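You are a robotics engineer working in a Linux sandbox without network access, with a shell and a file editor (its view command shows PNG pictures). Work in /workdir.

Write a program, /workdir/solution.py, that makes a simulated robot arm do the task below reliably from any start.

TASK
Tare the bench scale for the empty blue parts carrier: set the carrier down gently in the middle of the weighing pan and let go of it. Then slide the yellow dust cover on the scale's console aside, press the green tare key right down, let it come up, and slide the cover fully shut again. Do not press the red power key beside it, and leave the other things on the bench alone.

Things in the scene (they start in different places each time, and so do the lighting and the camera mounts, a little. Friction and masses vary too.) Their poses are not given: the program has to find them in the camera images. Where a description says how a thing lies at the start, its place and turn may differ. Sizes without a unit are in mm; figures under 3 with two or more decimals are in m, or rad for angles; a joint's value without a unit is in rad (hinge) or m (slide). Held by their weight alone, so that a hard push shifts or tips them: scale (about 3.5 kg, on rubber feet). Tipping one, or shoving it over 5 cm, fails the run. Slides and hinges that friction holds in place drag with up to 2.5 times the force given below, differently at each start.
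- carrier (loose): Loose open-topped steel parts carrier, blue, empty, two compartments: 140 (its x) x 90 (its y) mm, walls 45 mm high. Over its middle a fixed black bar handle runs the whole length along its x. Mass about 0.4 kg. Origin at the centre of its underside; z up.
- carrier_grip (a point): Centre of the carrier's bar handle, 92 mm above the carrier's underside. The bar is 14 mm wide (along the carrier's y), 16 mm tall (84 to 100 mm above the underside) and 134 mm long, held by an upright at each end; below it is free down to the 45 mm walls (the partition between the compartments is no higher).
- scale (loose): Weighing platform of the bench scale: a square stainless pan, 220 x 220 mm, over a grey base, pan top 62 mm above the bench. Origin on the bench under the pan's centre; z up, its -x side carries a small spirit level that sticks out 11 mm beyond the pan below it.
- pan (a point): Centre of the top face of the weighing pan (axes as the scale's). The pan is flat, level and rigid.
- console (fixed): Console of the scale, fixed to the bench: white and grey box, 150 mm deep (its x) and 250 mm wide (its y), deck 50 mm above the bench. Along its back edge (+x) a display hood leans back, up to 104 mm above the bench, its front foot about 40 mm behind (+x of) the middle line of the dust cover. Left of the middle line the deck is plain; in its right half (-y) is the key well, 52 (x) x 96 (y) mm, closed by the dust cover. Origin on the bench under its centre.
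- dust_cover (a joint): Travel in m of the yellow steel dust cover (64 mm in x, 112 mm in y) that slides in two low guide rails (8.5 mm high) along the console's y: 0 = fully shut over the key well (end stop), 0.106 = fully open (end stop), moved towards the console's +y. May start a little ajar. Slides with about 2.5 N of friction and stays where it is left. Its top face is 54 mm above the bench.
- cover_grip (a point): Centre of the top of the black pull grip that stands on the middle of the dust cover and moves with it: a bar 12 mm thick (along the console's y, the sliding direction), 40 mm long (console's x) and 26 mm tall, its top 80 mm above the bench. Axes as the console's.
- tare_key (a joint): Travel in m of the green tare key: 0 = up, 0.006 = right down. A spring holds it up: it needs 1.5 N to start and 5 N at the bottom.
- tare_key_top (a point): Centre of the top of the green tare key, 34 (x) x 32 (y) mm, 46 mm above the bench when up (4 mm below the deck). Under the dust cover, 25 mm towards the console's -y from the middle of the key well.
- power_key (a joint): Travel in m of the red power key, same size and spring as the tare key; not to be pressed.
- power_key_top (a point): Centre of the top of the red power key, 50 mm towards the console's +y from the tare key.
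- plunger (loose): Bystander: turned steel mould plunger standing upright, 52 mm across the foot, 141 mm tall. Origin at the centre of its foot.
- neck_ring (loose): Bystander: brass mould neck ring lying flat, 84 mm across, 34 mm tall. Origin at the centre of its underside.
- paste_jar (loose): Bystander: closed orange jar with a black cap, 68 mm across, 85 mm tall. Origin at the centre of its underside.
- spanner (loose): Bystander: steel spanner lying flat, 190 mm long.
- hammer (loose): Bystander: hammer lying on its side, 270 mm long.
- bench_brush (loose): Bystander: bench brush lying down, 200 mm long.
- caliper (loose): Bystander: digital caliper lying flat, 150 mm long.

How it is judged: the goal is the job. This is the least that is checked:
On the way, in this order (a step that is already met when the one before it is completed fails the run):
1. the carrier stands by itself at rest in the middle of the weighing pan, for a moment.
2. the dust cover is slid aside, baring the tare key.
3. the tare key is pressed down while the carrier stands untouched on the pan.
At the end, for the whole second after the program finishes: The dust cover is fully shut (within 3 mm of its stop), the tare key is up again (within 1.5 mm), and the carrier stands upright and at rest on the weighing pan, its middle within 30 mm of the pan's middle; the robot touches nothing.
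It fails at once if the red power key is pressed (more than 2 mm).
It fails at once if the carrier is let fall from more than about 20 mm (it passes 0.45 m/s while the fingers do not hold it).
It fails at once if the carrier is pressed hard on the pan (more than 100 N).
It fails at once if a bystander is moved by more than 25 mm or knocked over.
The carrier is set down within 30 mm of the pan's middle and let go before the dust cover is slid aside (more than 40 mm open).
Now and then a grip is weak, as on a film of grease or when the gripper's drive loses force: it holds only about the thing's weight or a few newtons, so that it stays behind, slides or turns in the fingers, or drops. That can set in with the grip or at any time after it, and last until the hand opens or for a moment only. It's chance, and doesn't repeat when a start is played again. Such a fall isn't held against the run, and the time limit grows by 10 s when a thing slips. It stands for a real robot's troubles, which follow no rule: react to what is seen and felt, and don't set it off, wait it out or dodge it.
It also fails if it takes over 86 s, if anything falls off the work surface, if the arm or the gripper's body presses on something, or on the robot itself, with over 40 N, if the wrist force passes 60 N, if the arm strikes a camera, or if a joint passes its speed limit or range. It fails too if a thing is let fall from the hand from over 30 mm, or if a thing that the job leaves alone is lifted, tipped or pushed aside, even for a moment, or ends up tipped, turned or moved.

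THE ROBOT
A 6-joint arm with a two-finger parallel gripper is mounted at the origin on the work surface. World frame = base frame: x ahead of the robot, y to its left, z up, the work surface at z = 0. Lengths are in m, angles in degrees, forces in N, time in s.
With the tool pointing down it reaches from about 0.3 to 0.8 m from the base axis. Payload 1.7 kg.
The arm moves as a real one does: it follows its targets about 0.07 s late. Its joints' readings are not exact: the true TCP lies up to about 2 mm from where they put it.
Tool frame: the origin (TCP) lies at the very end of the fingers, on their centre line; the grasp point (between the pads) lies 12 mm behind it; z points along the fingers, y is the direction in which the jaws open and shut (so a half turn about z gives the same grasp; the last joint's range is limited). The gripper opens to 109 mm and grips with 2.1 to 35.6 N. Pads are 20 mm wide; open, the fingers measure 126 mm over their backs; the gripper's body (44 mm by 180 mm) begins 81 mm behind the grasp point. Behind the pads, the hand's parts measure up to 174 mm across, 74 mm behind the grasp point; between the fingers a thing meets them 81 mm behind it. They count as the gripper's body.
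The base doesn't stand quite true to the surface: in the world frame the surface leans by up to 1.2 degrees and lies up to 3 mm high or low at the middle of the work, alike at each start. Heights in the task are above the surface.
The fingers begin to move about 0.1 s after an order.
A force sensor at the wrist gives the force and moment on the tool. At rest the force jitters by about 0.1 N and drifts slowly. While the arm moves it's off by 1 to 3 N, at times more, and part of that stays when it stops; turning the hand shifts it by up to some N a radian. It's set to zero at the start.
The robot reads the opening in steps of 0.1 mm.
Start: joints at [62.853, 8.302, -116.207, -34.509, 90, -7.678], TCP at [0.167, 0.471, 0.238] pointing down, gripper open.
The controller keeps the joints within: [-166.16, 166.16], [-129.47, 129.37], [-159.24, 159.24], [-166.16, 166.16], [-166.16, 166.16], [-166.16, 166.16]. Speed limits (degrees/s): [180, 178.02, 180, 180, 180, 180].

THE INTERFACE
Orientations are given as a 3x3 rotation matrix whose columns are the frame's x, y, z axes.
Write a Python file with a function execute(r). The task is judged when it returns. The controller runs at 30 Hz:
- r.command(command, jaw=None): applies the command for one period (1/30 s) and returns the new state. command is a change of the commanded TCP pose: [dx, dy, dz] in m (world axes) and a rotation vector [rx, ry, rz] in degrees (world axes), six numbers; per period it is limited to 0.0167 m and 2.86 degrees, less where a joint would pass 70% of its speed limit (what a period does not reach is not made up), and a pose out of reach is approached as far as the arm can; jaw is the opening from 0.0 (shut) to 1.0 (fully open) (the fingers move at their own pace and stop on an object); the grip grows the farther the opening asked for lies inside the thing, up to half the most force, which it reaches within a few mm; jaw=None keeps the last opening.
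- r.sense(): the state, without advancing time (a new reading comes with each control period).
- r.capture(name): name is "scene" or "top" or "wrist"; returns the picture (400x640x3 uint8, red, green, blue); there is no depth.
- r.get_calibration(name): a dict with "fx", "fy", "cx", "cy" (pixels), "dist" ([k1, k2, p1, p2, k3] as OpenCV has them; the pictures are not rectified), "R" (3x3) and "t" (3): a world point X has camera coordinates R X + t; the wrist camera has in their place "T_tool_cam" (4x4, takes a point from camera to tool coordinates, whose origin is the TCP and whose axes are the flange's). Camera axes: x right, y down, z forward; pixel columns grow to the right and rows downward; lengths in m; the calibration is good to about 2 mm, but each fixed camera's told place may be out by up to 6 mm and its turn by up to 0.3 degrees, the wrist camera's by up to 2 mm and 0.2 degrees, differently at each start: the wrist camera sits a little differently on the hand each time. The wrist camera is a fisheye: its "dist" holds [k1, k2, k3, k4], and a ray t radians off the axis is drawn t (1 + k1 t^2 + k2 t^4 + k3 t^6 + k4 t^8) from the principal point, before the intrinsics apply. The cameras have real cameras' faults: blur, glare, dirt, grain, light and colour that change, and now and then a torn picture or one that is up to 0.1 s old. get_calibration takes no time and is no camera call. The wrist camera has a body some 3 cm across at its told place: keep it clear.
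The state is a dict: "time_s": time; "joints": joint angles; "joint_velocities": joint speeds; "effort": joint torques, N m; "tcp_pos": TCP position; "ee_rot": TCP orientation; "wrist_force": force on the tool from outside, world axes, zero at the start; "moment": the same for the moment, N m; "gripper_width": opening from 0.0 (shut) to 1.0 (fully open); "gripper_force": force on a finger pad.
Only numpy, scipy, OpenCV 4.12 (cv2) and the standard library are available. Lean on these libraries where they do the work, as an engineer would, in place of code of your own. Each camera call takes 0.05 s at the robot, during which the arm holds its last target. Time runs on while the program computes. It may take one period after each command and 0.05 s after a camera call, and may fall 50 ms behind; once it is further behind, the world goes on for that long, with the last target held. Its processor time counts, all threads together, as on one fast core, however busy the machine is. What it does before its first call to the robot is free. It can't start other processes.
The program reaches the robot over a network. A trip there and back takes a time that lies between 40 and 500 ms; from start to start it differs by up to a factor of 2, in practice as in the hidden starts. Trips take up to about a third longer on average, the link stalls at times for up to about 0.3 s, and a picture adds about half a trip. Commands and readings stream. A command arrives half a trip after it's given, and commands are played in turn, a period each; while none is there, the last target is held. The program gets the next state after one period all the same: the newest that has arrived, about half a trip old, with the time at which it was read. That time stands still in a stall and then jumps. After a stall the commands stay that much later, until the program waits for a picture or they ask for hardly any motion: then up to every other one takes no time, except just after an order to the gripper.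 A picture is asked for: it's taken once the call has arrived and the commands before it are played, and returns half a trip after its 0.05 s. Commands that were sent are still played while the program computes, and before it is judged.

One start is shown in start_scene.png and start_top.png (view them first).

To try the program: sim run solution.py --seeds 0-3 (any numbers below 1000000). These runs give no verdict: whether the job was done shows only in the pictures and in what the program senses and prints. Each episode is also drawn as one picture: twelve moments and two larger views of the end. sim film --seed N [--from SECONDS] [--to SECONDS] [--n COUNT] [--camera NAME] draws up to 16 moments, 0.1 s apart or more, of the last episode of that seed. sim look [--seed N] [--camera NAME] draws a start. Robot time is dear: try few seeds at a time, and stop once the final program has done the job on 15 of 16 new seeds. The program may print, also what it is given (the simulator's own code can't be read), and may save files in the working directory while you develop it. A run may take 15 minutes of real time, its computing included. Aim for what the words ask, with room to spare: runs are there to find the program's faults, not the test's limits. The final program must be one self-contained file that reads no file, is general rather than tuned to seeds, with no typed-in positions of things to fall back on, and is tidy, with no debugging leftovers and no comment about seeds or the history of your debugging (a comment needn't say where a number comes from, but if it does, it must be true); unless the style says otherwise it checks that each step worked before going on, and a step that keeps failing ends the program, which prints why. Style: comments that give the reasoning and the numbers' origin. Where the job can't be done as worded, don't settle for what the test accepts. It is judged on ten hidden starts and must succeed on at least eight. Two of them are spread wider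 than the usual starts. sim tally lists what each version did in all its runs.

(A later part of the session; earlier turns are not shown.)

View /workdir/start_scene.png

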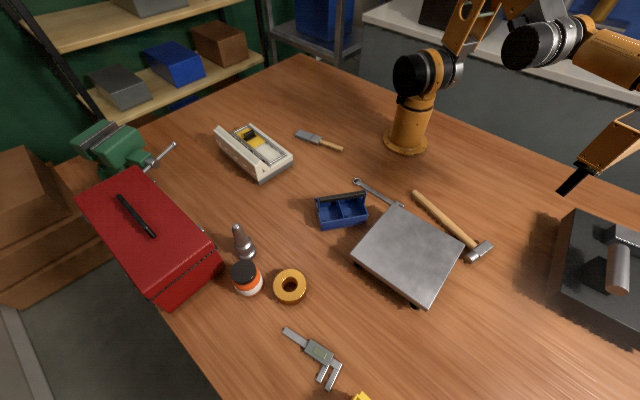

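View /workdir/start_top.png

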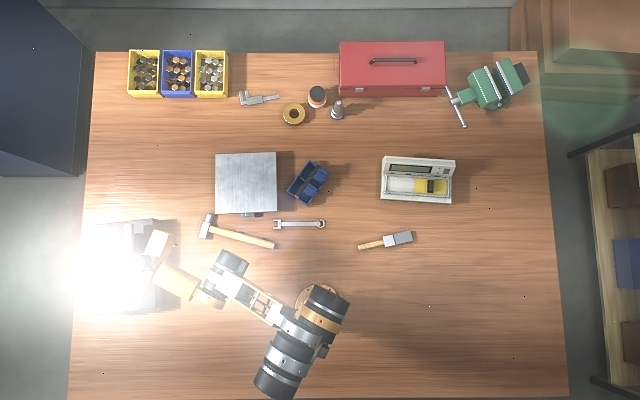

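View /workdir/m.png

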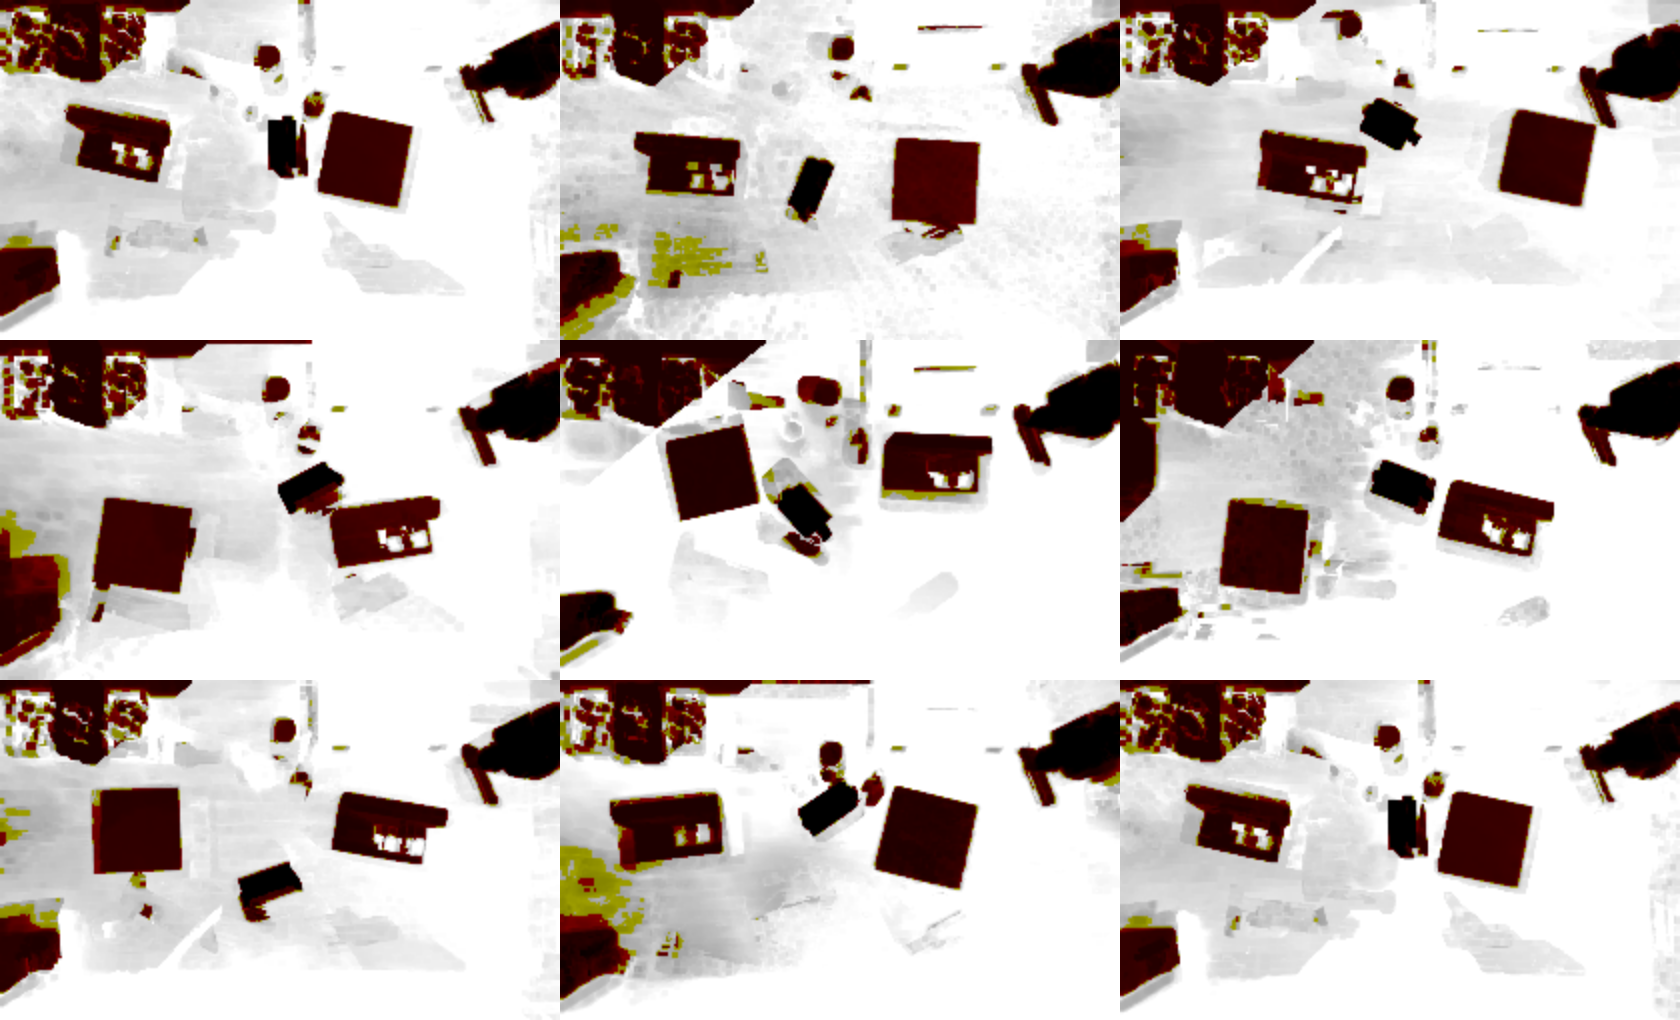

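```bash
cd /workdir; cat > solution.py <<'E'
"""Tare the bench scale: carrier onto the pan, cover open, tare key, cover shut.

All three cameras together find the things roughly. A close look with the wrist camera then fits
each thing's edges to about a millimetre, and every contact is ended by force, not by position.
Units are m, s, N and rad. Sizes come from the task text unless a comment says otherwise.
"""
import cv2
import numpy as np
from scipy.ndimage import gaussian_filter1d
from scipy.optimize import differential_evolution, least_squares
from scipy.spatial.transform import Rotation

PERIOD = 1 / 30
JAW_SPAN = 0.109
UP = np.array([0.0, 0.0, 1.0])

PAN_TOP = 0.062
PLUNGER_TOP = 0.141     # the tallest thing among the work
TRAVEL_Z = 0.19         # fingertips clear the plunger and the carrier on the pan (0.162)
BAR_GRASP_Z = 0.077     # fingertips 7 mm below the bar, so that the pads cover its whole height
BAR_WIDTH = 0.014
GRIP_WIDTH = 0.012
GRIP_GRASP_Z = 0.065    # fingertips 6.5 mm above the cover's rails, 15 mm of the grip between them
KEY_TOP, KEY_TRAVEL = 0.046, 0.006
COVER_OPEN = 0.098      # bares the tare key widely, yet stays 8 mm off the far end stop
# Middle of the shut cover in the console's frame, measured in rectified wrist pictures.
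WELL_X, WELL_Y = -0.020, -0.053
TARE_Y = WELL_Y - 0.025
TRIES = 4


class StepFailed(Exception):
    """A step that keeps failing, or after which it is not safe to go on."""


# ---------------------------------------------------------------------------------- geometry

def bench_z(x):
    """Height of the bench. The base's lean is alike at each start; this line is fitted to six
    touches of the pan spread over the work area, which showed next to no lean along y."""
    return 0.0081 - 0.0175 * x


def turn(yaw):
    return Rotation.from_euler("z", yaw).as_matrix()


FLIP = np.diag([1.0, -1.0, -1.0])   # a thing's axes -> tool pointing down, jaws along its y


class Pose:
    """Place and axes of a thing; `travel` is how far its sliding part stands open."""

    def __init__(self, pos, rot, travel=0.0):
        self.pos, self.rot, self.travel = np.asarray(pos, float), rot, travel

    @classmethod
    def standing(cls, x, y, yaw, height=0.0):
        return cls([x, y, bench_z(x) + height], turn(yaw))

    @property
    def yaw(self):
        return np.arctan2(self.rot[1, 0], self.rot[0, 0])

    @property
    def tilt(self):
        return np.arccos(min(self.rot[2, 2], 1.0))

    def at(self, x, y, z):
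        return self.pos + self.rot @ [x, y, z]

    def moved(self, d):
        """The pose after a shift d[:3], a turn d[3:6] (world axes) and a slide d[6]."""
        rot = Rotation.from_rotvec(d[3:6]).as_matrix() @ self.rot
        return Pose(self.pos + d[:3], rot, self.travel + d[6])


def box_distance(points, centre, yaw, half):
    """Distance in the plane from points to a rectangle (0 inside)."""
    local = (points - centre) @ turn(yaw)[:2, :2]
    return np.linalg.norm(np.maximum(np.abs(local) - half, 0), axis=-1)


# ------------------------------------------------------------------------------------ vision

# Colours are compared as differences of log(RGB), which shading and exposure leave unchanged.
WARM = np.float32([1, 0, -1])
BRIGHT = np.float32([1, 1, 1]) / 3
GREEN = np.float32([-1, 1, 0])

CELL = 0.005
MAP = np.stack(np.meshgrid(np.arange(0.10, 0.95, CELL), np.arange(-0.70, 0.70, CELL),
                           indexing="ij"), -1)
IN_REACH = (np.linalg.norm(MAP, axis=-1) < 0.85) & (MAP[..., 0] > 0.25)


class View:
    """A picture together with the camera's pose when it was taken."""

    def __init__(self, image, cal, state):
        self.cal = cal
        self.log_rgb = np.log(cv2.GaussianBlur(image.astype(np.float32), (0, 0), 0.6) + 8)
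        self.on_wrist = "T_tool_cam" in cal
        if self.on_wrist:
            mount = np.asarray(cal["T_tool_cam"])
            self.rot = state["ee_rot"] @ mount[:3, :3]
            self.eye = state["tcp_pos"] + state["ee_rot"] @ mount[:3, 3]
        else:
            self.rot = np.asarray(cal["R"]).T
            self.eye = -self.rot @ cal["t"]

    def project(self, points):
        c, k = self.cal, self.cal["dist"]
        x, y, z = np.moveaxis((points - self.eye) @ self.rot, -1, 0)
        rho = np.hypot(x, y) + 1e-9
        if self.on_wrist:
            t = np.arctan2(rho, z)
            gain = np.polyval([k[3], k[2], k[1], k[0], 1], t * t)
        else:   # the fixed cameras have no tangential distortion
            t = rho / np.maximum(z, 1e-3)
            gain = np.polyval([k[4], k[1], k[0], 1], t * t)
        s = t * gain / rho
        return np.stack([c["fx"] * s * x + c["cx"], c["fy"] * s * y + c["cy"]], -1)

    def sample(self, points):
        """Log colour at a 2-D array of world points; NaN where the camera does not see them."""
        uv = self.project(points).astype(np.float32)
        colour = cv2.remap(self.log_rgb, uv, None, cv2.INTER_LINEAR)
        last_row = 235 if self.on_wrist else 399    # below that the wrist camera sees the hand
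        colour[((uv < 0) | (uv > [639, last_row])).any(-1)] = np.nan
        return colour

    def warmth(self, height):
        """Map of the plane at this height: about 1 for wood and yellow, 0 grey, -1 blue."""
        warm = self.sample(np.dstack([MAP, bench_z(MAP[..., 0]) + height])) @ WARM
        wood = max(np.nanmedian(warm[IN_REACH]), 0.15)
        return np.clip(warm / wood, -1, 1)


def fused_warmth(views, height):
    """Median over the views, so that glare in one of them is outvoted. Unseen counts as wood."""
    maps = np.sort([v.warmth(height) for v in views], axis=0)   # sorts NaN to the end
    count = np.isfinite(maps).sum(0)
    middle = np.take_along_axis(maps, np.stack([(count - 1) // 2, count // 2]), 0)
    return np.nan_to_num(middle.mean(0), nan=1.0).astype(np.float32)


# Plan views for the rough search: rectangles (x, y, half x, half y, warmth, weight), each painted
# over the last. The first is the margin of bare surface around the thing.
PAN_PLAN = [(0, 0, 0.135, 0.135, 1, 1), (0, 0, 0.110, 0.110, 0, 1)]
CARRIER_PLAN = [(0, 0, 0.090, 0.065, 0.6, 0.5), (0, 0, 0.070, 0.045, -0.8, 1)]
CONSOLE_PLAN = [(0, 0, 0.100, 0.150, 1, 1), (0, 0, 0.075, 0.125, 0, 1),
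                (WELL_X, WELL_Y + 0.005, 0.028, 0.056, 0.8, 2)]


def match_plan(warmth, plan, yaw_range, allowed):
    """Pose within `allowed` at which the plan has the least weighted squared error to the map."""
    n = int(np.hypot(*plan[0][2:4]) / CELL) + 1
    offsets = np.moveaxis(np.mgrid[-n:n + 1, -n:n + 1] * CELL, 0, -1)
    padded = cv2.copyMakeBorder(warmth, n, n, n, n, cv2.BORDER_REPLICATE)
    found = []
    for yaw in np.radians(np.arange(-yaw_range, yaw_range, 5)):
        local = offsets @ turn(yaw)[:2, :2]
        value, weight = np.zeros((2, 2 * n + 1, 2 * n + 1), np.float32)
        for patch in plan:
            inside = (np.abs(local - patch[:2]) <= patch[2:4]).all(-1)
            value[inside], weight[inside] = patch[4:]
        weight /= weight.sum()
        error = (cv2.matchTemplate(padded * padded, weight, cv2.TM_CCORR)
                 - 2 * cv2.matchTemplate(padded, weight * value, cv2.TM_CCORR)
                 + (weight * value * value).sum())
        least, _, (col, row), _ = cv2.minMaxLoc(error, allowed.astype(np.uint8))
        found.append((least, *MAP[row, col], yaw))
    return Pose.standing(*min(found)[1:])


class Outline:
    """The level edges of a thing as seen from above, for fitting its pose to a picture.

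    Each rectangle is (x, y, z, half x, half y, sides, colour, slides): `sides` picks the edges
    (X = +x, x = -x and so on), `colour` is what drops on crossing an edge outwards, and
    `slides` marks parts that move with the cover.
    """
    NORMALS = {"X": (1, 0, 0), "x": (-1, 0, 0), "Y": (0, 1, 0), "y": (0, -1, 0)}

    def __init__(self, *rectangles):
        rows = []
        for x, y, z, half_x, half_y, sides, colour, slides in rectangles:
            half = np.array([half_x, half_y, 0])
            for side in sides:
                normal = np.array(self.NORMALS[side], float)
                along = np.cross(UP, normal)
                reach = abs(along @ half) - 0.004    # corners are rounded and blurred
                for s in np.linspace(-reach, reach, int(2 * reach / 0.006) + 2):
                    rows.append(([x, y, z] + normal * half + s * along, normal, colour, slides))
        self.points, self.normals, self.colours, self.slides = map(np.array, zip(*rows))

    def placed(self, pose):
        local = self.points + np.outer(self.slides, [0, pose.travel, 0])
        return pose.pos + local @ pose.rot.T, self.normals @ pose.rot.T

    def search(self, view, pose, span):
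        """Global search within +-span (as in Pose.moved) for the most contrast across the edges.
        Colours are compared 4 mm to either side, which makes the optimum wide enough to find."""
        def cost(d):
            rot = Rotation.from_rotvec(d[3:6].T).as_matrix() @ pose.rot
            local = np.repeat(self.points[None], d.shape[1], 0)
            local[..., 1] += np.outer(pose.travel + d[6], self.slides)
            inner, outer = (view.sample((local + s * self.normals) @ rot.transpose(0, 2, 1)
                                        + (pose.pos + d[:3].T)[:, None]) for s in (-0.004, 0.004))
            contrast = np.nan_to_num(((inner - outer) * self.colours).sum(-1))
            return -np.tanh(contrast / 0.3).mean(1)

        best = differential_evolution(cost, [(-s, s) for s in span], popsize=20, maxiter=40,
                                      tol=0.01, seed=0, polish=False, vectorized=True,
                                      updating="deferred", x0=np.zeros(7))
        return pose.moved(best.x)

    def refine(self, view, pose, span):
        """Least-squares fit to the steepest colour steps near the edges, in narrowing bands.
        Returns the pose and the share of the outline that lies on a step (within 1.5 pixels)."""
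        free = np.asarray(span) > 0
        d = np.zeros(7)
        for band in (0.006, 0.004, 0.003):
            points, normals = self.placed(pose.moved(d))
            across = np.arange(-band, band + 1e-6, 0.00025)
            line = points[:, None] + across[:, None] * normals[:, None]
            profile = (view.sample(line) * self.colours[:, None]).sum(-1)
            slope = np.nan_to_num(-gaussian_filter1d(profile, 3, order=1, mode="nearest"))
            seen = slope.max(1) > 0.003
            found = view.project(line[np.arange(len(line)), slope.argmax(1)])
            tangent = view.project(points + 0.001 * np.cross(pose.rot[:, 2], normals))
            tangent -= view.project(points)
            normal = tangent[:, ::-1] * [1, -1] / np.linalg.norm(tangent, axis=1, keepdims=True)

            def misfit(values):
                d[free] = values
                return ((view.project(self.placed(pose.moved(d))[0]) - found) * normal).sum(1)

            fit = least_squares(lambda values: misfit(values) * seen, d[free], loss="cauchy",
                                f_scale=0.7, x_scale=0.01, max_nfev=12)
            share = np.mean(seen & (np.abs(misfit(fit.x)) < 1.5))
        return pose.moved(d), share

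    def fit(self, view, pose, span):
        return self.refine(view, self.search(view, pose, span), span)


PAN_OUTLINE = Outline((0, 0, PAN_TOP, 0.110, 0.110, "XxYy", -WARM, 0))
CARRIER_OUTLINE = Outline((0, 0, 0.045, 0.070, 0.045, "XxYy", -WARM, 0),    # rim
                          (0, 0, 0.098, 0.060, 0.007, "Yy", WARM - BRIGHT / 2, 0))  # bar
# The hood hides the back of the deck. The rails leave 55 mm of the cover's width in sight, and
# the grip has a foot of 45 x 21 mm (both measured in rectified wrist pictures).
CONSOLE_OUTLINE = Outline((-0.030, 0, 0.050, 0.045, 0.125, "xYy", BRIGHT / 2 - WARM, 0),
                          (WELL_X, WELL_Y, 0.058, 0.0275, 0.056, "Xx", WARM, 1),
                          (WELL_X, WELL_Y, 0.054, 0.0275, 0.056, "Yy", WARM, 1),
                          (WELL_X, WELL_Y, 0.056, 0.0225, 0.0105, "XxYy", -BRIGHT, 1))
TARE_OUTLINE = Outline((WELL_X, TARE_Y, KEY_TOP, 0.017, 0.016, "XxYy", GREEN, 0))


def tall_things(views, pan, carrier):
    """Points in the plane where something may reach up to the carrying height: a place in
    the air is free as soon as one camera sees wood through it (a visual hull)."""
    tall = np.zeros(MAP.shape[:2], bool)
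    for height in (0.08, 0.10, 0.12):
        maps = [cv2.erode(np.nan_to_num(v.warmth(height)), np.ones((3, 3))) for v in views]
        tall |= np.max(maps, 0) < 0.6
    tall &= box_distance(MAP, pan.pos[:2], pan.yaw, (0.110, 0.110)) > 0.015
    tall &= box_distance(MAP, carrier.pos[:2], carrier.yaw, (0.070, 0.045)) > 0.012
    return MAP[tall & (cv2.erode(tall.astype(np.uint8), np.ones((3, 3))) == 0)]


def plan_carry(obstacles, carrier, goal):
    """Waypoints in the plane and the height of the carrier's underside on the way.

    The carrier goes low, so that it lands flat should it slip, by the shortest dog-leg that keeps
    40 mm from tall things (or, where it starts closer, moves away from them). Only when there
    is no such way does it go over the top of everything.
    """
    start = carrier.pos[:2]
    length = np.linalg.norm(goal - start)
    near = obstacles[np.linalg.norm(obstacles - (start + goal) / 2, axis=1) < length / 2 + 0.2]
    vias = [(start + goal) / 2] + [start + (turn(a) @ [d, 0, 0])[:2]
                                   for a in np.radians(np.arange(0, 360, 20))
                                   for d in (0.05, 0.10, 0.15)]
    for via in sorted(vias, key=lambda v: np.linalg.norm(v - start) + np.linalg.norm(goal - v)):
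        path = np.vstack([np.linspace(start, via, 12), np.linspace(via, goal, 20)])
        gap = box_distance(near, path[:, None], carrier.yaw, (0.073, 0.045)).min(1, initial=1)
        wanted = np.minimum(*(gap[end] - 0.002 + 0.3 * np.linalg.norm(path - path[end], axis=1)
                              for end in (0, -1)))
        if 0.33 < np.linalg.norm(via) < 0.77 and (gap >= np.minimum(wanted, 0.04)).all():
            return ([goal] if via is vias[0] else [via, goal]), PAN_TOP + 0.022
    return [goal], PLUNGER_TOP + 0.025


# --------------------------------------------------------------------------------------- arm

class Arm:
    """Smooth and guarded moves on top of the stream of pose changes."""

    def __init__(self, robot):
        self.robot = robot
        self.state = robot.sense()
        self.pos, self.rot = self.state["tcp_pos"].copy(), self.state["ee_rot"].copy()
        self.camera_offset = np.asarray(robot.get_calibration("wrist")["T_tool_cam"])[:3, 3]

    @property
    def opening(self):
        return self.state["gripper_width"] * JAW_SPAN

    def step(self, shift=(0, 0, 0), rotvec=(0, 0, 0), opening=None):
        """One control period; returns whether a new reading came (none does in a stall)."""
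        before = self.state["time_s"]
        jaw = None if opening is None else opening / JAW_SPAN
        self.state = self.robot.command(np.r_[shift, np.degrees(rotvec)], jaw)
        self.pos = self.pos + shift
        self.rot = Rotation.from_rotvec(rotvec).as_matrix() @ self.rot
        return self.state["time_s"] > before

    def readings(self, count):
        """Holds still for this many new readings."""
        while count:
            if self.step():
                count -= 1
                yield self.state

    def force(self):
        return np.mean([s["wrist_force"] for s in self.readings(4)], 0)

    def settle(self):
        """Waits until the arm has played its commands and rests. Later moves count from the pose
        it really has, so that sag and motion that was not made up do not add up."""
        trail = []
        for state in self.readings(45):
            trail.append(state["tcp_pos"])
            if (len(trail) >= 6 and np.ptp(trail[-4:], axis=0).max() < 0.0003
                    and np.linalg.norm(trail[-1] - self.pos) < 0.004):
                break
        self.pos, self.rot = self.state["tcp_pos"].copy(), self.state["ee_rot"].copy()

    def move(self, pos, rot=None, speed=0.4, opening=None, limit=20.0, holding=0.0):
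        """Straight move with smooth ends, at most 1.2 m/s^2 and 1.4 rad/s. Returns False, having
        backed off, if the force changes by `limit`, or if the jaws close below `holding`."""
        shift = np.asarray(pos) - self.pos
        rotvec = np.zeros(3) if rot is None else Rotation.from_matrix(rot @ self.rot.T).as_rotvec()
        length = np.linalg.norm(shift)
        time = max(1.5 * length / speed, np.sqrt(6 * length / 1.2),
                   1.5 * np.linalg.norm(rotvec) / 1.4)
        u = np.linspace(0, 1, int(time / PERIOD) + 2)
        unloaded = self.state["wrist_force"]
        for part in np.diff(3 * u ** 2 - 2 * u ** 3):
            self.step(part * shift, part * rotvec, opening)
            opening = None
            if np.linalg.norm(self.state["wrist_force"] - unloaded) > limit:
                back = self.state["tcp_pos"] - 0.003 * shift / max(length, 0.003) - self.pos
                for _ in range(3):
                    self.step(back / 3)
                self.settle()
                return False
            if self.opening < holding:
                self.settle()
                return False
        return True

    def go(self, pos, rot=None, **options):
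        """A move through what should be free space."""
        if not self.move(pos, rot, **options):
            raise StepFailed(f"the hand ran into something at {self.pos.round(3)}")

    def rise(self, height=TRAVEL_Z):
        if self.pos[2] < height:
            self.go([*self.pos[:2], height], speed=0.25)

    def feel(self, direction, reach, force, speed):
        """Creeps along `direction` until pushed back with `force`; False if `reach` runs out.

        Touching the pan showed a stiffness of about 15 N/mm, so the target never leads the last
        reported position by more than 2 mm: even a stall of the link then costs only some 30 N.
        The sensor errs while the arm moves, so a contact counts only if it persists at rest.
        """
        self.settle()
        unloaded, start = self.force(), self.pos.copy()
        for _ in range(int((2 * reach / speed + 2) / PERIOD)):
            if (unloaded - self.state["wrist_force"]) @ direction > force:
                if (unloaded - self.force()) @ direction > 0.8 * force:
                    return True
            if (self.state["tcp_pos"] - start) @ direction > reach:
                break
            lead = (self.pos - self.state["tcp_pos"]) @ direction
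            if not self.step(direction * speed * PERIOD * (lead < 0.002)):
                next(self.readings(1))
        return False

    def jaws(self, opening):
        """Orders an opening and waits until the fingers reach it or rest on something."""
        first, trail = self.opening, []
        self.step(opening=opening)
        for _ in self.readings(60):
            trail.append(self.opening)
            under_way = abs(trail[-1] - first) > 0.002 or abs(trail[-1] - opening) < 0.002
            if under_way and len(trail) >= 4 and np.ptp(trail[-4:]) < 0.0003:
                break

    def grip(self, width, opening):
        """Closes the jaws; returns whether they stopped on something of this width."""
        self.settle()
        self.jaws(opening)
        return abs(self.opening - width) < 0.003

    def view(self, camera):
        image = self.robot.capture(camera)
        self.state = self.robot.sense()
        return View(image, self.robot.get_calibration(camera), self.state)

    def look(self, point, yaw, height=TRAVEL_Z, opening=None):
        """Wrist picture from straight above a point, as far as the arm's reach allows."""
        rot = turn(yaw) @ FLIP
        tcp = point[:2] - (rot @ self.camera_offset)[:2]
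        tcp *= np.clip(np.linalg.norm(tcp), 0.33, 0.75) / np.linalg.norm(tcp)
        self.go([*tcp, height], rot, opening=opening)
        self.settle()
        return self.view("wrist")


# --------------------------------------------------------------------------------------- job

# A look that fails is repeated from a little aside, which moves glare and dirt off the thing.
LOOK_SHIFTS = np.array([[0, 0, 0], [-0.02, 0.03, 0], [-0.02, -0.03, 0]])
GOOD_FIT = 0.6


def survey(arm):
    """Rough poses of pan, console and carrier, and the views they come from."""
    views = [arm.view("top"), arm.view("scene")]    # while the arm is still out of their way
    views.append(arm.look(np.array([0.52, 0.0]), 0.0, 0.30))    # sees all that is in reach
    warmth = fused_warmth(views, 0.055)     # between the deck (0.050) and the pan (0.062)
    pan = match_plan(warmth, PAN_PLAN, 45, IN_REACH)
    free = IN_REACH & (np.linalg.norm(MAP - pan.pos[:2], axis=-1) > 0.14)
    console = match_plan(warmth, CONSOLE_PLAN, 90, free)
    carrier = match_plan(fused_warmth(views, 0.04), CARRIER_PLAN, 90, free)
    return pan, console, carrier, views


def measure(arm, name, outline, guess, span, aim, height=TRAVEL_Z):
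    """Looks at a thing from above `aim` and fits its outline; returns its pose and the view."""
    for shift in LOOK_SHIFTS:
        view = arm.look(aim + shift, guess.yaw, height)
        pose, share = outline.fit(view, guess, span)
        if share > GOOD_FIT:
            return pose, view
    raise StepFailed(f"cannot make out the {name}")


def measure_pan(arm, pan):
    return measure(arm, "pan", PAN_OUTLINE, pan, (0.025, 0.025, 0, 0, 0, 0.15, 0), pan.pos, 0.23)


def measure_console(arm, console, height):
    """Pose of the console, with the cover searched for over its whole travel."""
    guess = Pose(console.pos, console.rot, 0.053)
    return measure(arm, "console", CONSOLE_OUTLINE, guess, (0.025, 0.025, 0, 0, 0, 0.25, 0.056),
                   console.at(WELL_X, -0.030, 0), height)


def measure_carrier(arm, guess, pan):
    """Pose of the carrier: on the bench, on the pan or, after a slip, leaning on something."""
    # Of the two equal grasps take the one that leaves the last joint nearest its middle.
    between = guess.pos + pan.pos
    yaw = guess.yaw - np.pi * np.round((guess.yaw - np.arctan2(between[1], between[0])) / np.pi)
    on_pan = box_distance(guess.pos[:2], pan.pos[:2], pan.yaw, (0.110, 0.110)) < 0.01
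    guess = Pose.standing(*guess.pos[:2], yaw, PAN_TOP * on_pan)
    for shift in LOOK_SHIFTS:
        view = arm.look(guess.pos + shift, yaw, opening=0.05)
        pose, share = CARRIER_OUTLINE.fit(view, guess, (0.03, 0.03, 0, 0, 0, 0.3, 0))
        if share < 0.8:
            leaning, better = CARRIER_OUTLINE.fit(view, guess, (0.05, 0.05, 0.06, 0.8, 0.8, 0.4, 0))
            if better > share + 0.15:
                pose, share = leaning, better
        if share > GOOD_FIT:
            return pose, view
    raise StepFailed("cannot make out the carrier; it may have tipped over")


def find_lost_carrier(arm):
    """Rough pose of the carrier near where the hand lost it."""
    lost_at = arm.pos.copy()
    arm.jaws(0.05)
    arm.rise()
    view = arm.look(lost_at, Pose(arm.pos, arm.rot).yaw, 0.32)
    nearby = np.linalg.norm(MAP - lost_at[:2], axis=-1) < 0.25
    return match_plan(fused_warmth([view], 0.07), CARRIER_PLAN, 90, nearby & IN_REACH)


def transfer(arm, carrier, pan, obstacles):
    """One try at taking the carrier to the pan and letting go; False if the grip is lost."""
    held = BAR_WIDTH - 0.004
    waypoints, height = plan_carry(obstacles, carrier, pan.pos[:2])
    tool, level = carrier.rot @ FLIP, turn(carrier.yaw) @ FLIP
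    grasp = carrier.at(0, 0, BAR_GRASP_Z)
    above = carrier.at(0, 0, 0.115)
    arm.go([*above[:2], max(above[2], PLUNGER_TOP + 0.02)], tool)
    arm.go(above)
    arm.settle()
    if not (arm.move(grasp, tool, speed=0.06, limit=10) and arm.grip(BAR_WIDTH, 0.0)):
        return False

    z = pan.pos[2] + height + BAR_GRASP_Z
    route = [[*xy, z] for xy in [grasp[:2], *waypoints]]
    route.append(pan.at(0, 0, PAN_TOP + BAR_GRASP_Z + 0.022))
    for point in route:
        if not arm.move(point, level, speed=0.25, holding=held):
            if arm.opening < held:
                return False
            raise StepFailed("the carrier caught on something on its way to the pan")

    # The carrier may have slid down in the fingers, so the whole way down is felt for. A rise
    # of 4 N means that the pan has taken over its weight.
    down = arm.feel(-UP, 0.016, 4.0, 0.008)
    if not down and arm.opening > held:
        down = arm.feel(-UP, 0.014, 4.0, 0.003)
    if arm.opening < held:
        return False
    if not down:
        raise StepFailed("the carrier met no pan where one was seen")
    arm.jaws(0.05)
    arm.rise()
    return True


def place_carrier(arm, carrier, pan, views):
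    """Repeats the transfer until the carrier is seen upright in the middle of the pan."""
    carrier, view = measure_carrier(arm, carrier, pan)
    obstacles = tall_things(views + [view], pan, carrier)
    for _ in range(TRIES):
        if transfer(arm, carrier, pan, obstacles):
            guess = Pose(pan.pos, carrier.rot)
        else:
            print("the carrier is not in the hand: looking for it")
            guess = find_lost_carrier(arm)
        carrier, _ = measure_carrier(arm, guess, pan)
        off = np.linalg.norm((carrier.pos - pan.pos)[:2])
        if off < 0.012 and carrier.tilt < 0.1:
            print(f"carrier stands {off * 1000:.1f} mm from the middle of the pan")
            return
    raise StepFailed("could not get the carrier to the middle of the pan")


def slide_cover(arm, console, travel):
    """One try at sliding the cover by its grip; travel 0 goes on until the end stop is felt."""
    def grip_point(at, height=GRIP_GRASP_Z):
        return console.at(WELL_X, WELL_Y + at, height)

    tool = console.rot @ FLIP
    arm.go(grip_point(console.travel, 0.095), tool, opening=0.04)
    arm.settle()
    if (arm.move(grip_point(console.travel), tool, speed=0.06, limit=10)
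            and arm.grip(GRIP_WIDTH, 0.006)
            and arm.move(grip_point(max(travel, 0.006)), speed=0.08, limit=25)
            and travel == 0):
        # The cover drags with up to 2.5 x 2.5 N, so 8 N on top of the rest load is the stop.
        arm.feel(-console.rot[:, 1], 0.014, 8.0, 0.004)
    arm.jaws(0.04)
    arm.rise(0.115)


def set_cover(arm, console, travel, tolerance):
    """Slides the cover until it is seen at this travel; returns the console and the last view."""
    for _ in range(TRIES):
        slide_cover(arm, console, travel)
        console, view = measure_console(arm, console, 0.14)
        print(f"cover seen {console.travel * 1000:.1f} mm open")
        if abs(console.travel - travel) < tolerance:
            return console, view
    raise StepFailed(f"could not slide the cover to {travel * 1000:.0f} mm")


def press_tare(arm, console, view):
    """Presses the green key with the shut fingertips until it bottoms, then lets it come up."""
    span = (0.005, 0.005, 0, 0, 0, 0, 0)
    key, share = TARE_OUTLINE.fit(view, console, span)
    if share < GOOD_FIT:
        key, _ = measure(arm, "green key", TARE_OUTLINE, console, span,
                         console.at(WELL_X, TARE_Y, 0), 0.12)
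    top, tool = key.at(WELL_X, TARE_Y, KEY_TOP), console.rot @ FLIP
    arm.go(top + 0.05 * UP, tool, opening=0.0)
    arm.jaws(0.0)
    for _ in range(TRIES):
        arm.settle()
        arm.go(top + 0.007 * UP, tool, speed=0.08)
        # The spring gives 5 N at most, so 8 N is a hard stop. It is the key's own stop if it
        # comes at the right depth: the deck would stop the fingers 10 mm higher.
        stopped = arm.feel(-UP, 0.019, 8.0, 0.004)
        depth = top[2] - arm.state["tcp_pos"][2]
        arm.go(top + 0.007 * UP, speed=0.03, limit=50)
        if stopped and abs(depth - KEY_TRAVEL) < 0.004:
            print(f"tare key bottomed {depth * 1000:.1f} mm down")
            arm.rise(0.095)
            return
    raise StepFailed("the tare key did not go right down")


def execute(r):
    cv2.setNumThreads(1)    # the time of all threads counts
    arm = Arm(r)
    try:
        pan, console, carrier, views = survey(arm)
        pan, view = measure_pan(arm, pan)
        place_carrier(arm, carrier, pan, views + [view])
        console, _ = measure_console(arm, console, TRAVEL_Z)
        console, view = set_cover(arm, console, COVER_OPEN, 0.015)
        press_tare(arm, console, view)
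        set_cover(arm, console, 0.0, 0.002)
        print("scale tared")
    except StepFailed as reason:
        print(f"stopped: {reason}")
E
cat > rec.py <<'E'

# ---- development recorder (appended to a copy of solution.py only)
import pickle, time as _t
_execute=execute
def execute(r):
    np.set_printoptions(precision=4,suppress=True,linewidth=170)
    cal={n:r.get_calibration(n) for n in('top','scene','wrist')}
    D={'cal':cal,'v':[],'log':[],'fits':[]}
    key=int(abs(cal['top']['t'][0])*1e7); print('key',key)
    def dump(): pickle.dump(D,open('data/r_%d.pkl'%key,'wb'))
    class W:
        def sense(s): return r.sense()
        def get_calibration(s,n): return cal[n]
        def capture(s,n):
            i=r.capture(n); D['v'].append((n,i,r.sense())); return i
        def command(s,c,j=None):
            st=r.command(c,j); D['log'].append(np.r_[st['time_s'],st['tcp_pos'],st['wrist_force'],st['gripper_width']*109,st['gripper_force'],c[:3]]); return st
    names={id(v):k for k,v in globals().items() if isinstance(v,Outline)}
    f0=Outline.fit
    def fit(s,view,pose,span):
        p,sh=f0(s,view,pose,span)
        D['fits'].append((names[id(s)],len(D['v'])-1,(pose.pos,pose.rot,pose.travel),span,(p.pos,p.rot,p.travel),sh))
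        print('%.1f'%r.sense()['time_s'],names[id(s)][:7],p.pos,'d',((p.pos-pose.pos)*1e3).round(1),'yaw %.1f tilt %.1f q %.1f share %.2f'%(np.degrees(p.yaw),np.degrees(p.tilt),p.travel*1e3,sh)); return p,sh
    Outline.fit=fit
    e0=Arm.feel
    def feel(s,*a,**k):
        n=len(D['log']); p=s.pos.copy(); o=e0(s,*a,**k); L=np.array(D['log'][n:])
        print('%.1f'%L[-1,0],'feel',o,'%.1fs'%(L[-1,0]-L[0,0]),'went %.1f'%((L[-1,1:4]-p)@a[0]*1e3),'F0',L[6,4:7].round(1),'F',L[-1,4:7].round(1),'w',L[-1,7:9].round(1)); return o
    Arm.feel=feel
    p0=plan_carry
    def pc(*a):
        o=p0(*a); print('plan',o); D['plan']=(a[0],a[1].pos,a[1].yaw,o); return o
    globals()['plan_carry']=pc
    try: _execute(W())
    finally:
        dump(); Outline.fit=f0; Arm.feel=e0; globals()['plan_carry']=p0
E
cat > t4.py <<'E'
from solution import *
import glob,pickle,time
cv2.setNumThreads(1); np.set_printoptions(precision=4,suppress=True)
for f in sorted(glob.glob('data/p2*')):
    d=pickle.load(open(f,'rb')); V=[View(i,d['cal'][n],s) for n,i,s in d['v']]
    pan,con,car=[Pose.standing(*c[1:]) for c in d['coarse']]; con.travel=.053
    for O,g,k,sp in((PAN_OUTLINE,pan,7,(.025,.025,0,0,0,.15,0)),(CARRIER_OUTLINE,car,3,(.03,.03,0,0,0,.3,0)),(CARRIER_OUTLINE,car,3,(.05,.05,.06,.8,.8,.4,0)),(CONSOLE_OUTLINE,con,5,(.025,.025,0,0,0,.25,.056)),(CONSOLE_OUTLINE,con,5,(.025,.025,0.005,0,0,.25,.056))):
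        t=time.process_time(); p,s=O.fit(V[k],g,sp); print((p.pos-g.pos)*1e3,np.degrees([p.yaw-g.yaw,p.tilt]),round(p.travel*1e3,1),round(s,2),round(time.process_time()-t,2))
    t=time.process_time(); print(plan_carry(tall_things(V[:4],pan,car),car,pan.pos[:2]),time.process_time()-t)
E
OMP_NUM_THREADS=1 python3 t4.py
```

```text
[-2.7986 -7.2089  0.    ] [-1.9968  0.    ] 0.0 0.7 0.03
[-1.5134 -1.9183  0.    ] [0.8265 0.    ] 0.0 0.64 0.04
[ 1.355  -3.2488 10.0294] [0.8901 4.0146] 0.0 0.84 0.11
[-10.3578  -8.6884   0.    ] [-3.1129  0.    ] 10.7 1.0 0.05
[-10.1536  -8.8719   1.4877] [-3.1831  0.    ] 10.9 1.0 0.06
([array([ 0.5417, -0.0521]), array([ 0.545, -0.23 ])], 0.08399999999999999) 0.04155154400000005
[ 1.8117 -4.7467  0.    ] [-2.5216  0.    ] 0.0 0.72 0.04
[-2.3158 -4.9476  0.    ] [3.8004 0.    ] 0.0 0.84 0.04
[-4.4256 -5.3276 13.1116] [4.1256 1.8784] 0.0 0.79 0.11
[ -1.5435 -16.522    0.    ] [-2.8022  0.    ] 8.1 0.97 0.06
[ -1.2846 -16.629    1.8025] [-2.915  0.   ] 8.3 0.97 0.07
([array([0.61, 0.33])], 0.16599999999999998) 0.05923277700000007
[-0.1369  0.6367  0.    ] [1.9583 0.    ] 0.0 0.72 0.03
[-0.19   -3.7368  0.    ] [-3.6557  0.    ] 0.0 0.8 0.03
[-1.64   -9.6986 10.9704] [-3.3765  8.7206] 0.0 0.9 0.11
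[-11.0695  -4.5756   0.    ] [0.3484 0.    ] 6.6 1.0 0.05
[-10.8484  -4.3636   2.3456] [0.0896 0.    ] 6.5 1.0 0.06
([array([0.5349, 0.1214]), array([0.565, 0.355])], 0.08399999999999999) 0.042815094000000053
```

```bash
cd /workdir; cat > dbg.py <<'E'
from solution import *
import glob,pickle,time
np.set_printoptions(precision=4,suppress=True)
def overlay(v,O,p,size=460):
    P,N=O.placed(p); uv=v.project(P); c=uv.mean(0); h=np.abs(uv-c).max()+18; s=size/2/h
    M=np.array([[s,0,size/2-s*c[0]],[0,s,size/2-s*c[1]]])
    im=cv2.warpAffine(np.clip(np.exp(v.log_rgb)-8,0,255),M,(size,size),flags=cv2.INTER_CUBIC)
    im=np.clip(im*240/np.percentile(im,99),0,255).astype(np.uint8)[...,::-1].copy()
    ac=np.arange(-.004,.00401,.00025); line=P[:,None]+ac[:,None]*N[:,None]
    sl=np.nan_to_num(-gaussian_filter1d((v.sample(line)*O.colours[:,None]).sum(-1),3,order=1,mode='nearest'))
    fo=v.project(line[np.arange(len(P)),sl.argmax(1)])
    for a,b in zip(uv,fo):
        cv2.circle(im,tuple((M@[*a,1]).round().astype(int)),1,(0,0,255),-1); cv2.circle(im,tuple((M@[*b,1]).round().astype(int)),1,(0,255,0),-1)
    return im
def planimg(obs,pos,yaw,o,size=460):
    im=np.full((size,size,3),255,np.uint8); f=lambda p:tuple(((pos[:2]-p[:2])[::-1]*600+size/2).astype(int))
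    for p in obs: cv2.circle(im,f(p),1,(0,0,0),-1)
    for w in [pos[:2],*o[0]]:
        cv2.polylines(im,[np.array([f(w+turn(yaw)[:2,:2]@[a*.07,b*.045]) for a,b in((1,1),(1,-1),(-1,-1),(-1,1))])],True,(255,0,0) if o[1]<.1 else (0,0,255))
    return im
E
cat > t5.py <<'E'
from dbg import *
I=[]
for f in sorted(glob.glob('data/p2*')):
    d=pickle.load(open(f,'rb')); V=[View(i,d['cal'][n],s) for n,i,s in d['v']]
    pan,con,car=[Pose.standing(*c[1:]) for c in d['coarse']]; con.travel=.053; row=[];Q=[]
    for O,g,k,sp in((PAN_OUTLINE,pan,7,(.025,.025,0,0,0,.15,0)),(CARRIER_OUTLINE,car,3,(.03,.03,0,0,0,.3,0)),(CONSOLE_OUTLINE,con,5,(.025,.025,0,0,0,.25,.056))):
        p,s=O.fit(V[k],g,sp); row.append(overlay(V[k],O,p)); Q.append(p); print(s)
    ob=tall_things(V[:4]+[V[7]],Q[0],Q[1]); row.append(planimg(ob,Q[1].pos,Q[1].yaw,plan_carry(ob,Q[1],Q[0].pos[:2])))
    I.append(np.hstack(row))
cv2.imwrite('m.png',np.vstack(I))
E
python3 t5.py
```

View /workdir/m.png

```text
0.6959459459459459
0.635593220338983
1.0
0.722972972972973
0.8389830508474576
0.9671052631578947
0.7162162162162162
0.7966101694915254
1.0
```

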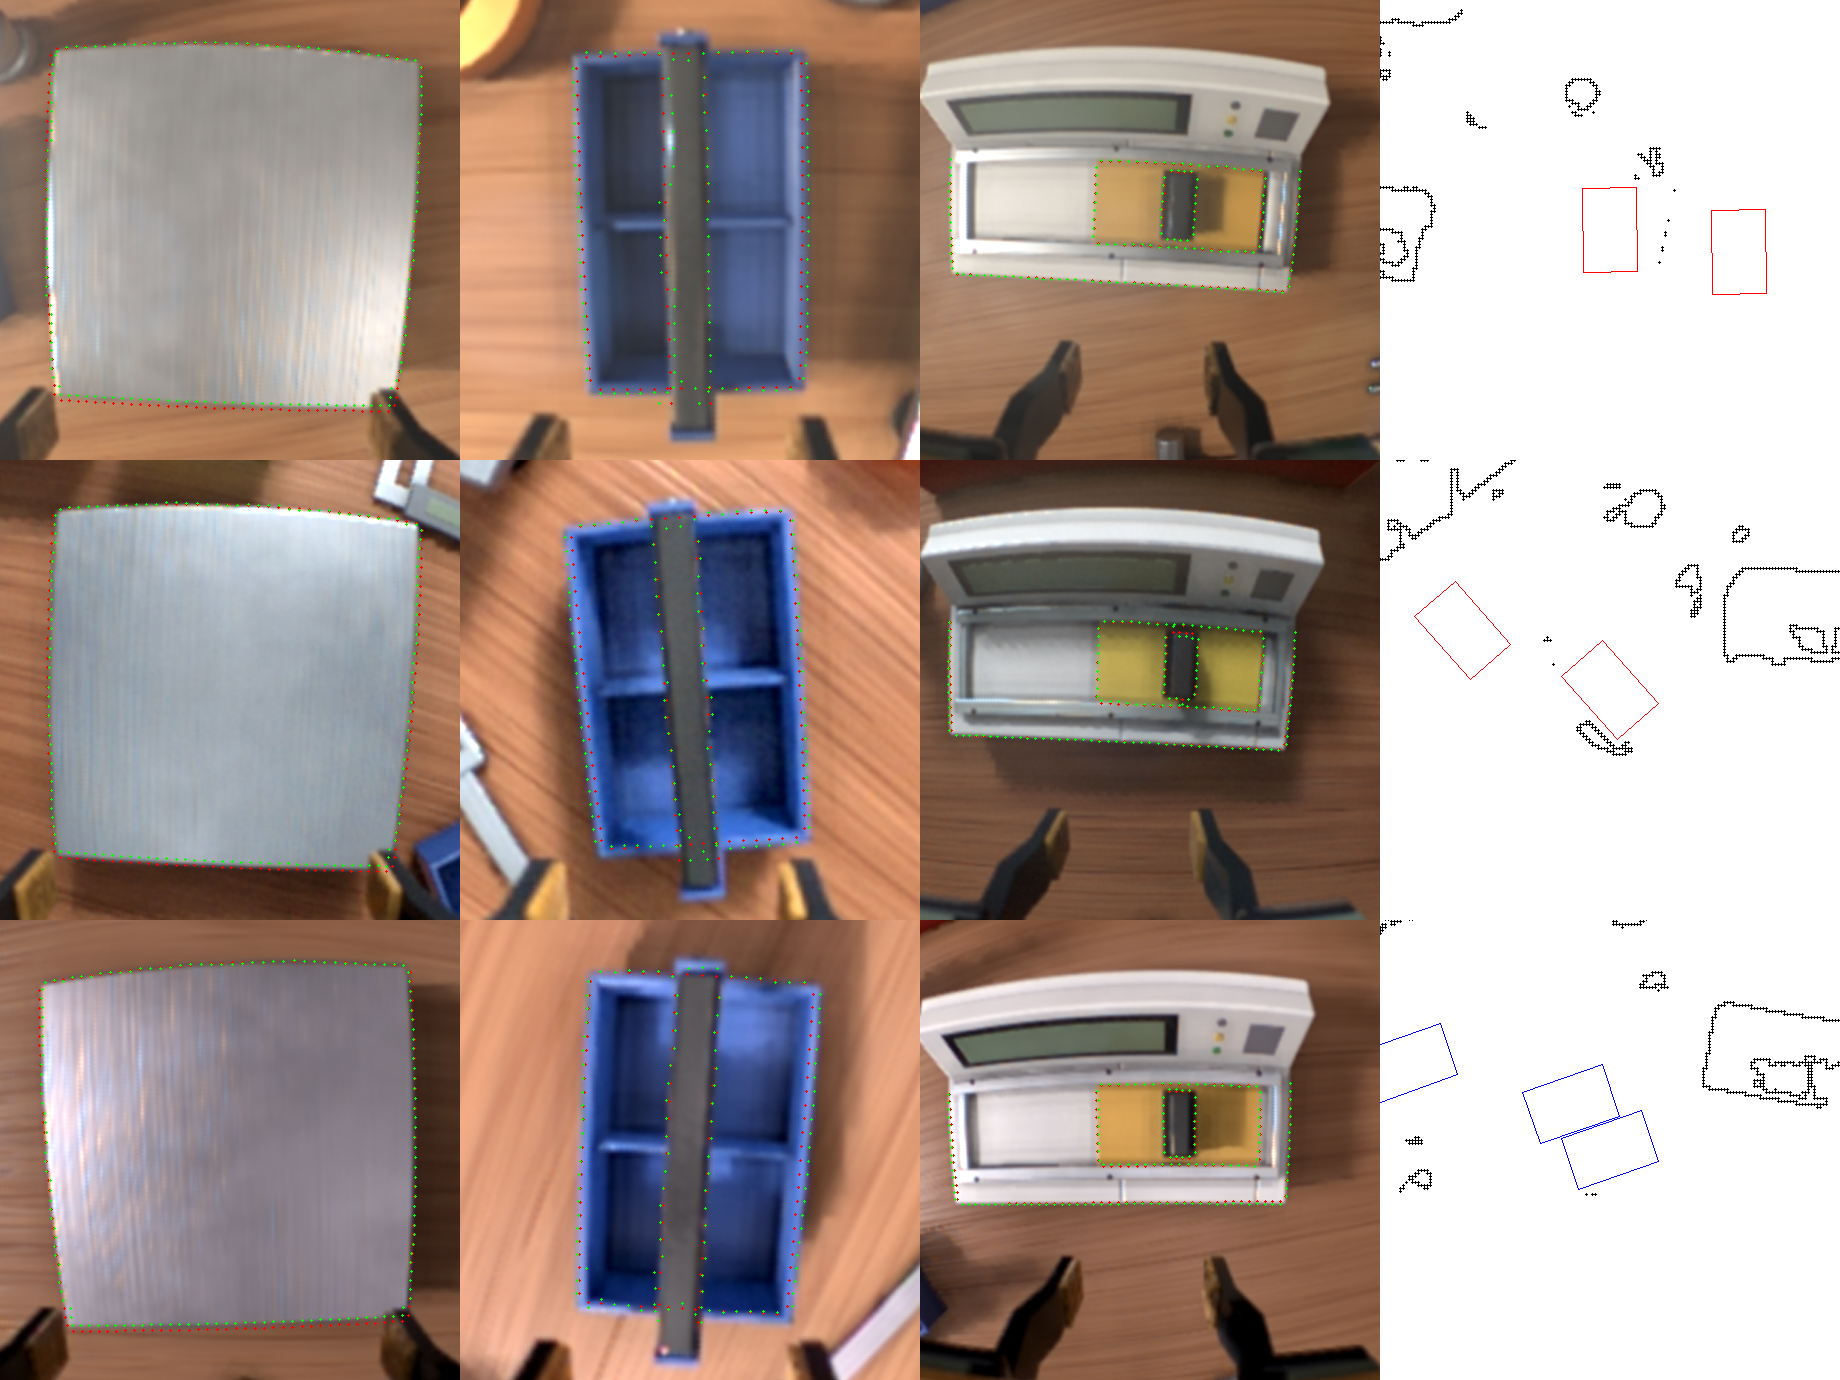

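```bash
cd /workdir; python3 - <<'E'
s=open('solution.py').read()
s=s.replace('''CARRIER_OUTLINE = Outline((0, 0, 0.045, 0.070, 0.045, "XxYy", -WARM, 0),    # rim
                          (0, 0, 0.098, 0.060, 0.007, "Yy", WARM - BRIGHT / 2, 0))  # bar
''','''# Rim and bar. In the wrist pictures the rim's lip stands out 1.5 mm from the walls.
CARRIER_OUTLINE = Outline((0, 0, 0.045, 0.0715, 0.0465, "XxYy", -WARM, 0),
                          (0, 0, 0.098, 0.055, 0.007, "Yy", WARM, 0))
''')
s=s.replace("(0.110, 0.110)) > 0.015","(0.110, 0.110)) > 0.02")
s=s.replace('''    return MAP[tall & (cv2''','''    _, labels, stats, _ = cv2.connectedComponentsWithStats(tall.astype(np.uint8))
    tall &= stats[labels, cv2.CC_STAT_AREA] >= 6    # specks are too small for any of the things
    return MAP[tall & (cv2''')
open('solution.py','w').write(s)
E
python3 t5.py; cat solution.py rec.py > dev.py; sim run dev.py --seeds 0-1
```

```text
0.6959459459459459
0.9322033898305084
1.0
0.722972972972973
0.847457627118644
0.9671052631578947
0.7162162162162162
0.8305084745762712
1.0
seed 0: ran (48.12 s, 0.49 s of it while the program computed)
  peaks (forces smoothed over 0.04 s; joint_speed as a share of its limit): {'wrist_N': 20.44, 'joint_speed': 0.5}
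  printed:
    key 9971
    4.3 PAN_OUT [ 0.5511 -0.2325 -0.0015] d [1.1 2.5 0. ] yaw -14.3 tilt 0.0 q 0.0 share 1.00
    6.5 CARRIER [ 0.6234  0.0241 -0.0029] d [-6.6 -0.9  0. ] yaw -56.0 tilt 0.0 q 0.0 share 0.95
    plan ([array([ 0.4825, -0.0272]), array([ 0.5511, -0.2325])], 0.08399999999999999)
    15.4 feel False 2.8s went 16.2 F0 [ 0.9 -3.8 -5.6] F [ 1.  -4.3 -5.2] w [13.9 17.8]
    17.6 feel True 2.1s went 3.2 F0 [ 1.1 -4.2 -5.5] F [ 0.7 -2.7  0.4] w [14.  17.8]
    19.8 CARRIER [ 0.5496 -0.2358  0.0605] d [-1.4 -3.4  0. ] yaw -56.2 tilt 0.0 q 0.0 share 0.85
    carrier stands 3.7 mm from the middle of the pan
    22.4 CONSOLE [ 0.5684  0.4242 -0.002 ] d [-6.6 -0.8  0. ] yaw 6.6 tilt 0.0 q 3.2 share 1.00
    30.7 CONSOLE [ 0.5686  0.4235 -0.002 ] d [ 0.2 -0.6  0. ] yaw 6.1 tilt 0.0 q 91.3 share 0.97
    cover seen 91.3 mm open
    30.7 TARE_OU [ 0.5691  0.4219 -0.002 ] d [ 0.5 -1.7  0. ] yaw 6.1 tilt 0.0 q 91.3 share 0.79
    37.4 feel True 4.8s went 13.5 F0 [ 1.7 -1.5 -0.2] F [-7.  -5.7 12.7] w [0.5 6.2]
    tare key bottomed 6.5 mm down
    44.5 feel True 1.7s went 4.3 F0 [ 6.9  2.7 -5.2] F [ 11.9  12.4 -10.8] w [12.  17.8]
    46.8 CONSOLE [ 0.5687  0.4238 -0.002 ] d [0.1 0.3 0. ] yaw 6.6 tilt 0.0 q -1.8 share 1.00
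    cover seen -1.8 mm open
    scale tared
seed 1: ran (51.03 s, 0.51 s of it while the program computed)
  peaks (forces smoothed over 0.04 s; joint_speed as a share of its limit): {'wrist_N': 21.52, 'joint_speed': 0.35}
  printed:
    key 310758
    4.8 PAN_OUT [ 0.6114  0.3251 -0.0027] d [-3.6 -4.9  0. ] yaw 12.6 tilt 0.0 q 0.0 share 1.00
    6.8 CARRIER [ 0.511   0.0789 -0.0009] d [-4.  -6.1  0. ] yaw 41.8 tilt 0.0 q 0.0 share 0.94
    plan ([array([0.605 , 0.1131]), array([0.6114, 0.3251])], 0.08399999999999999)
    16.0 feel False 3.2s went 16.1 F0 [-0.5 -0.7 -4.2] F [-0.8 -0.5 -4.3] w [13.9 17.8]
    18.6 feel True 2.6s went 4.2 F0 [-0.9 -0.2 -4.2] F [-1.5 -0.5  2.2] w [13.9 17.8]
    21.2 CARRIER [0.614  0.3256 0.0594] d [2.6 0.4 0. ] yaw 42.1 tilt 0.0 q 0.0 share 0.94
    carrier stands 2.6 mm from the middle of the pan
    23.8 CONSOLE [ 0.6285 -0.2617 -0.0029] d [ -1.5 -16.7   0. ] yaw -2.8 tilt 0.0 q 8.0 share 0.97
    31.1 CONSOLE [ 0.6285 -0.2615 -0.0029] d [0.  0.2 0. ] yaw -3.1 tilt 0.0 q 92.6 share 0.86
    cover seen 92.6 mm open
    31.1 TARE_OU [ 0.6308 -0.2616 -0.0029] d [ 2.3 -0.1  0. ] yaw -3.1 tilt 0.0 q 92.6 share 0.71
    37.5 feel True 4.1s went 12.8 F0 [-2.1  0.1  0.1] F [-10.7   4.7  12.5] w [0.5 6.2]
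    tare key bottomed 5.8 mm down
    46.8 feel True 3.6s went 6.7 F0 [ 13.    3.6 -13.8] F [ 5.2 12.1 -5.8] w [12.  17.8]
    49.7 CONSOLE [ 0.6286 -0.2617 -0.0029] d [ 0.  -0.2  0. ] yaw -2.8 tilt 0.0 q -1.8 share 0.97
    cover seen -1.8 mm open
    scale tared
seed 0 drawn, picture: /workdir/pics/film_15_0.png
seed 1 drawn, picture: /workdir/pics/film_15_1.png
2 run
```

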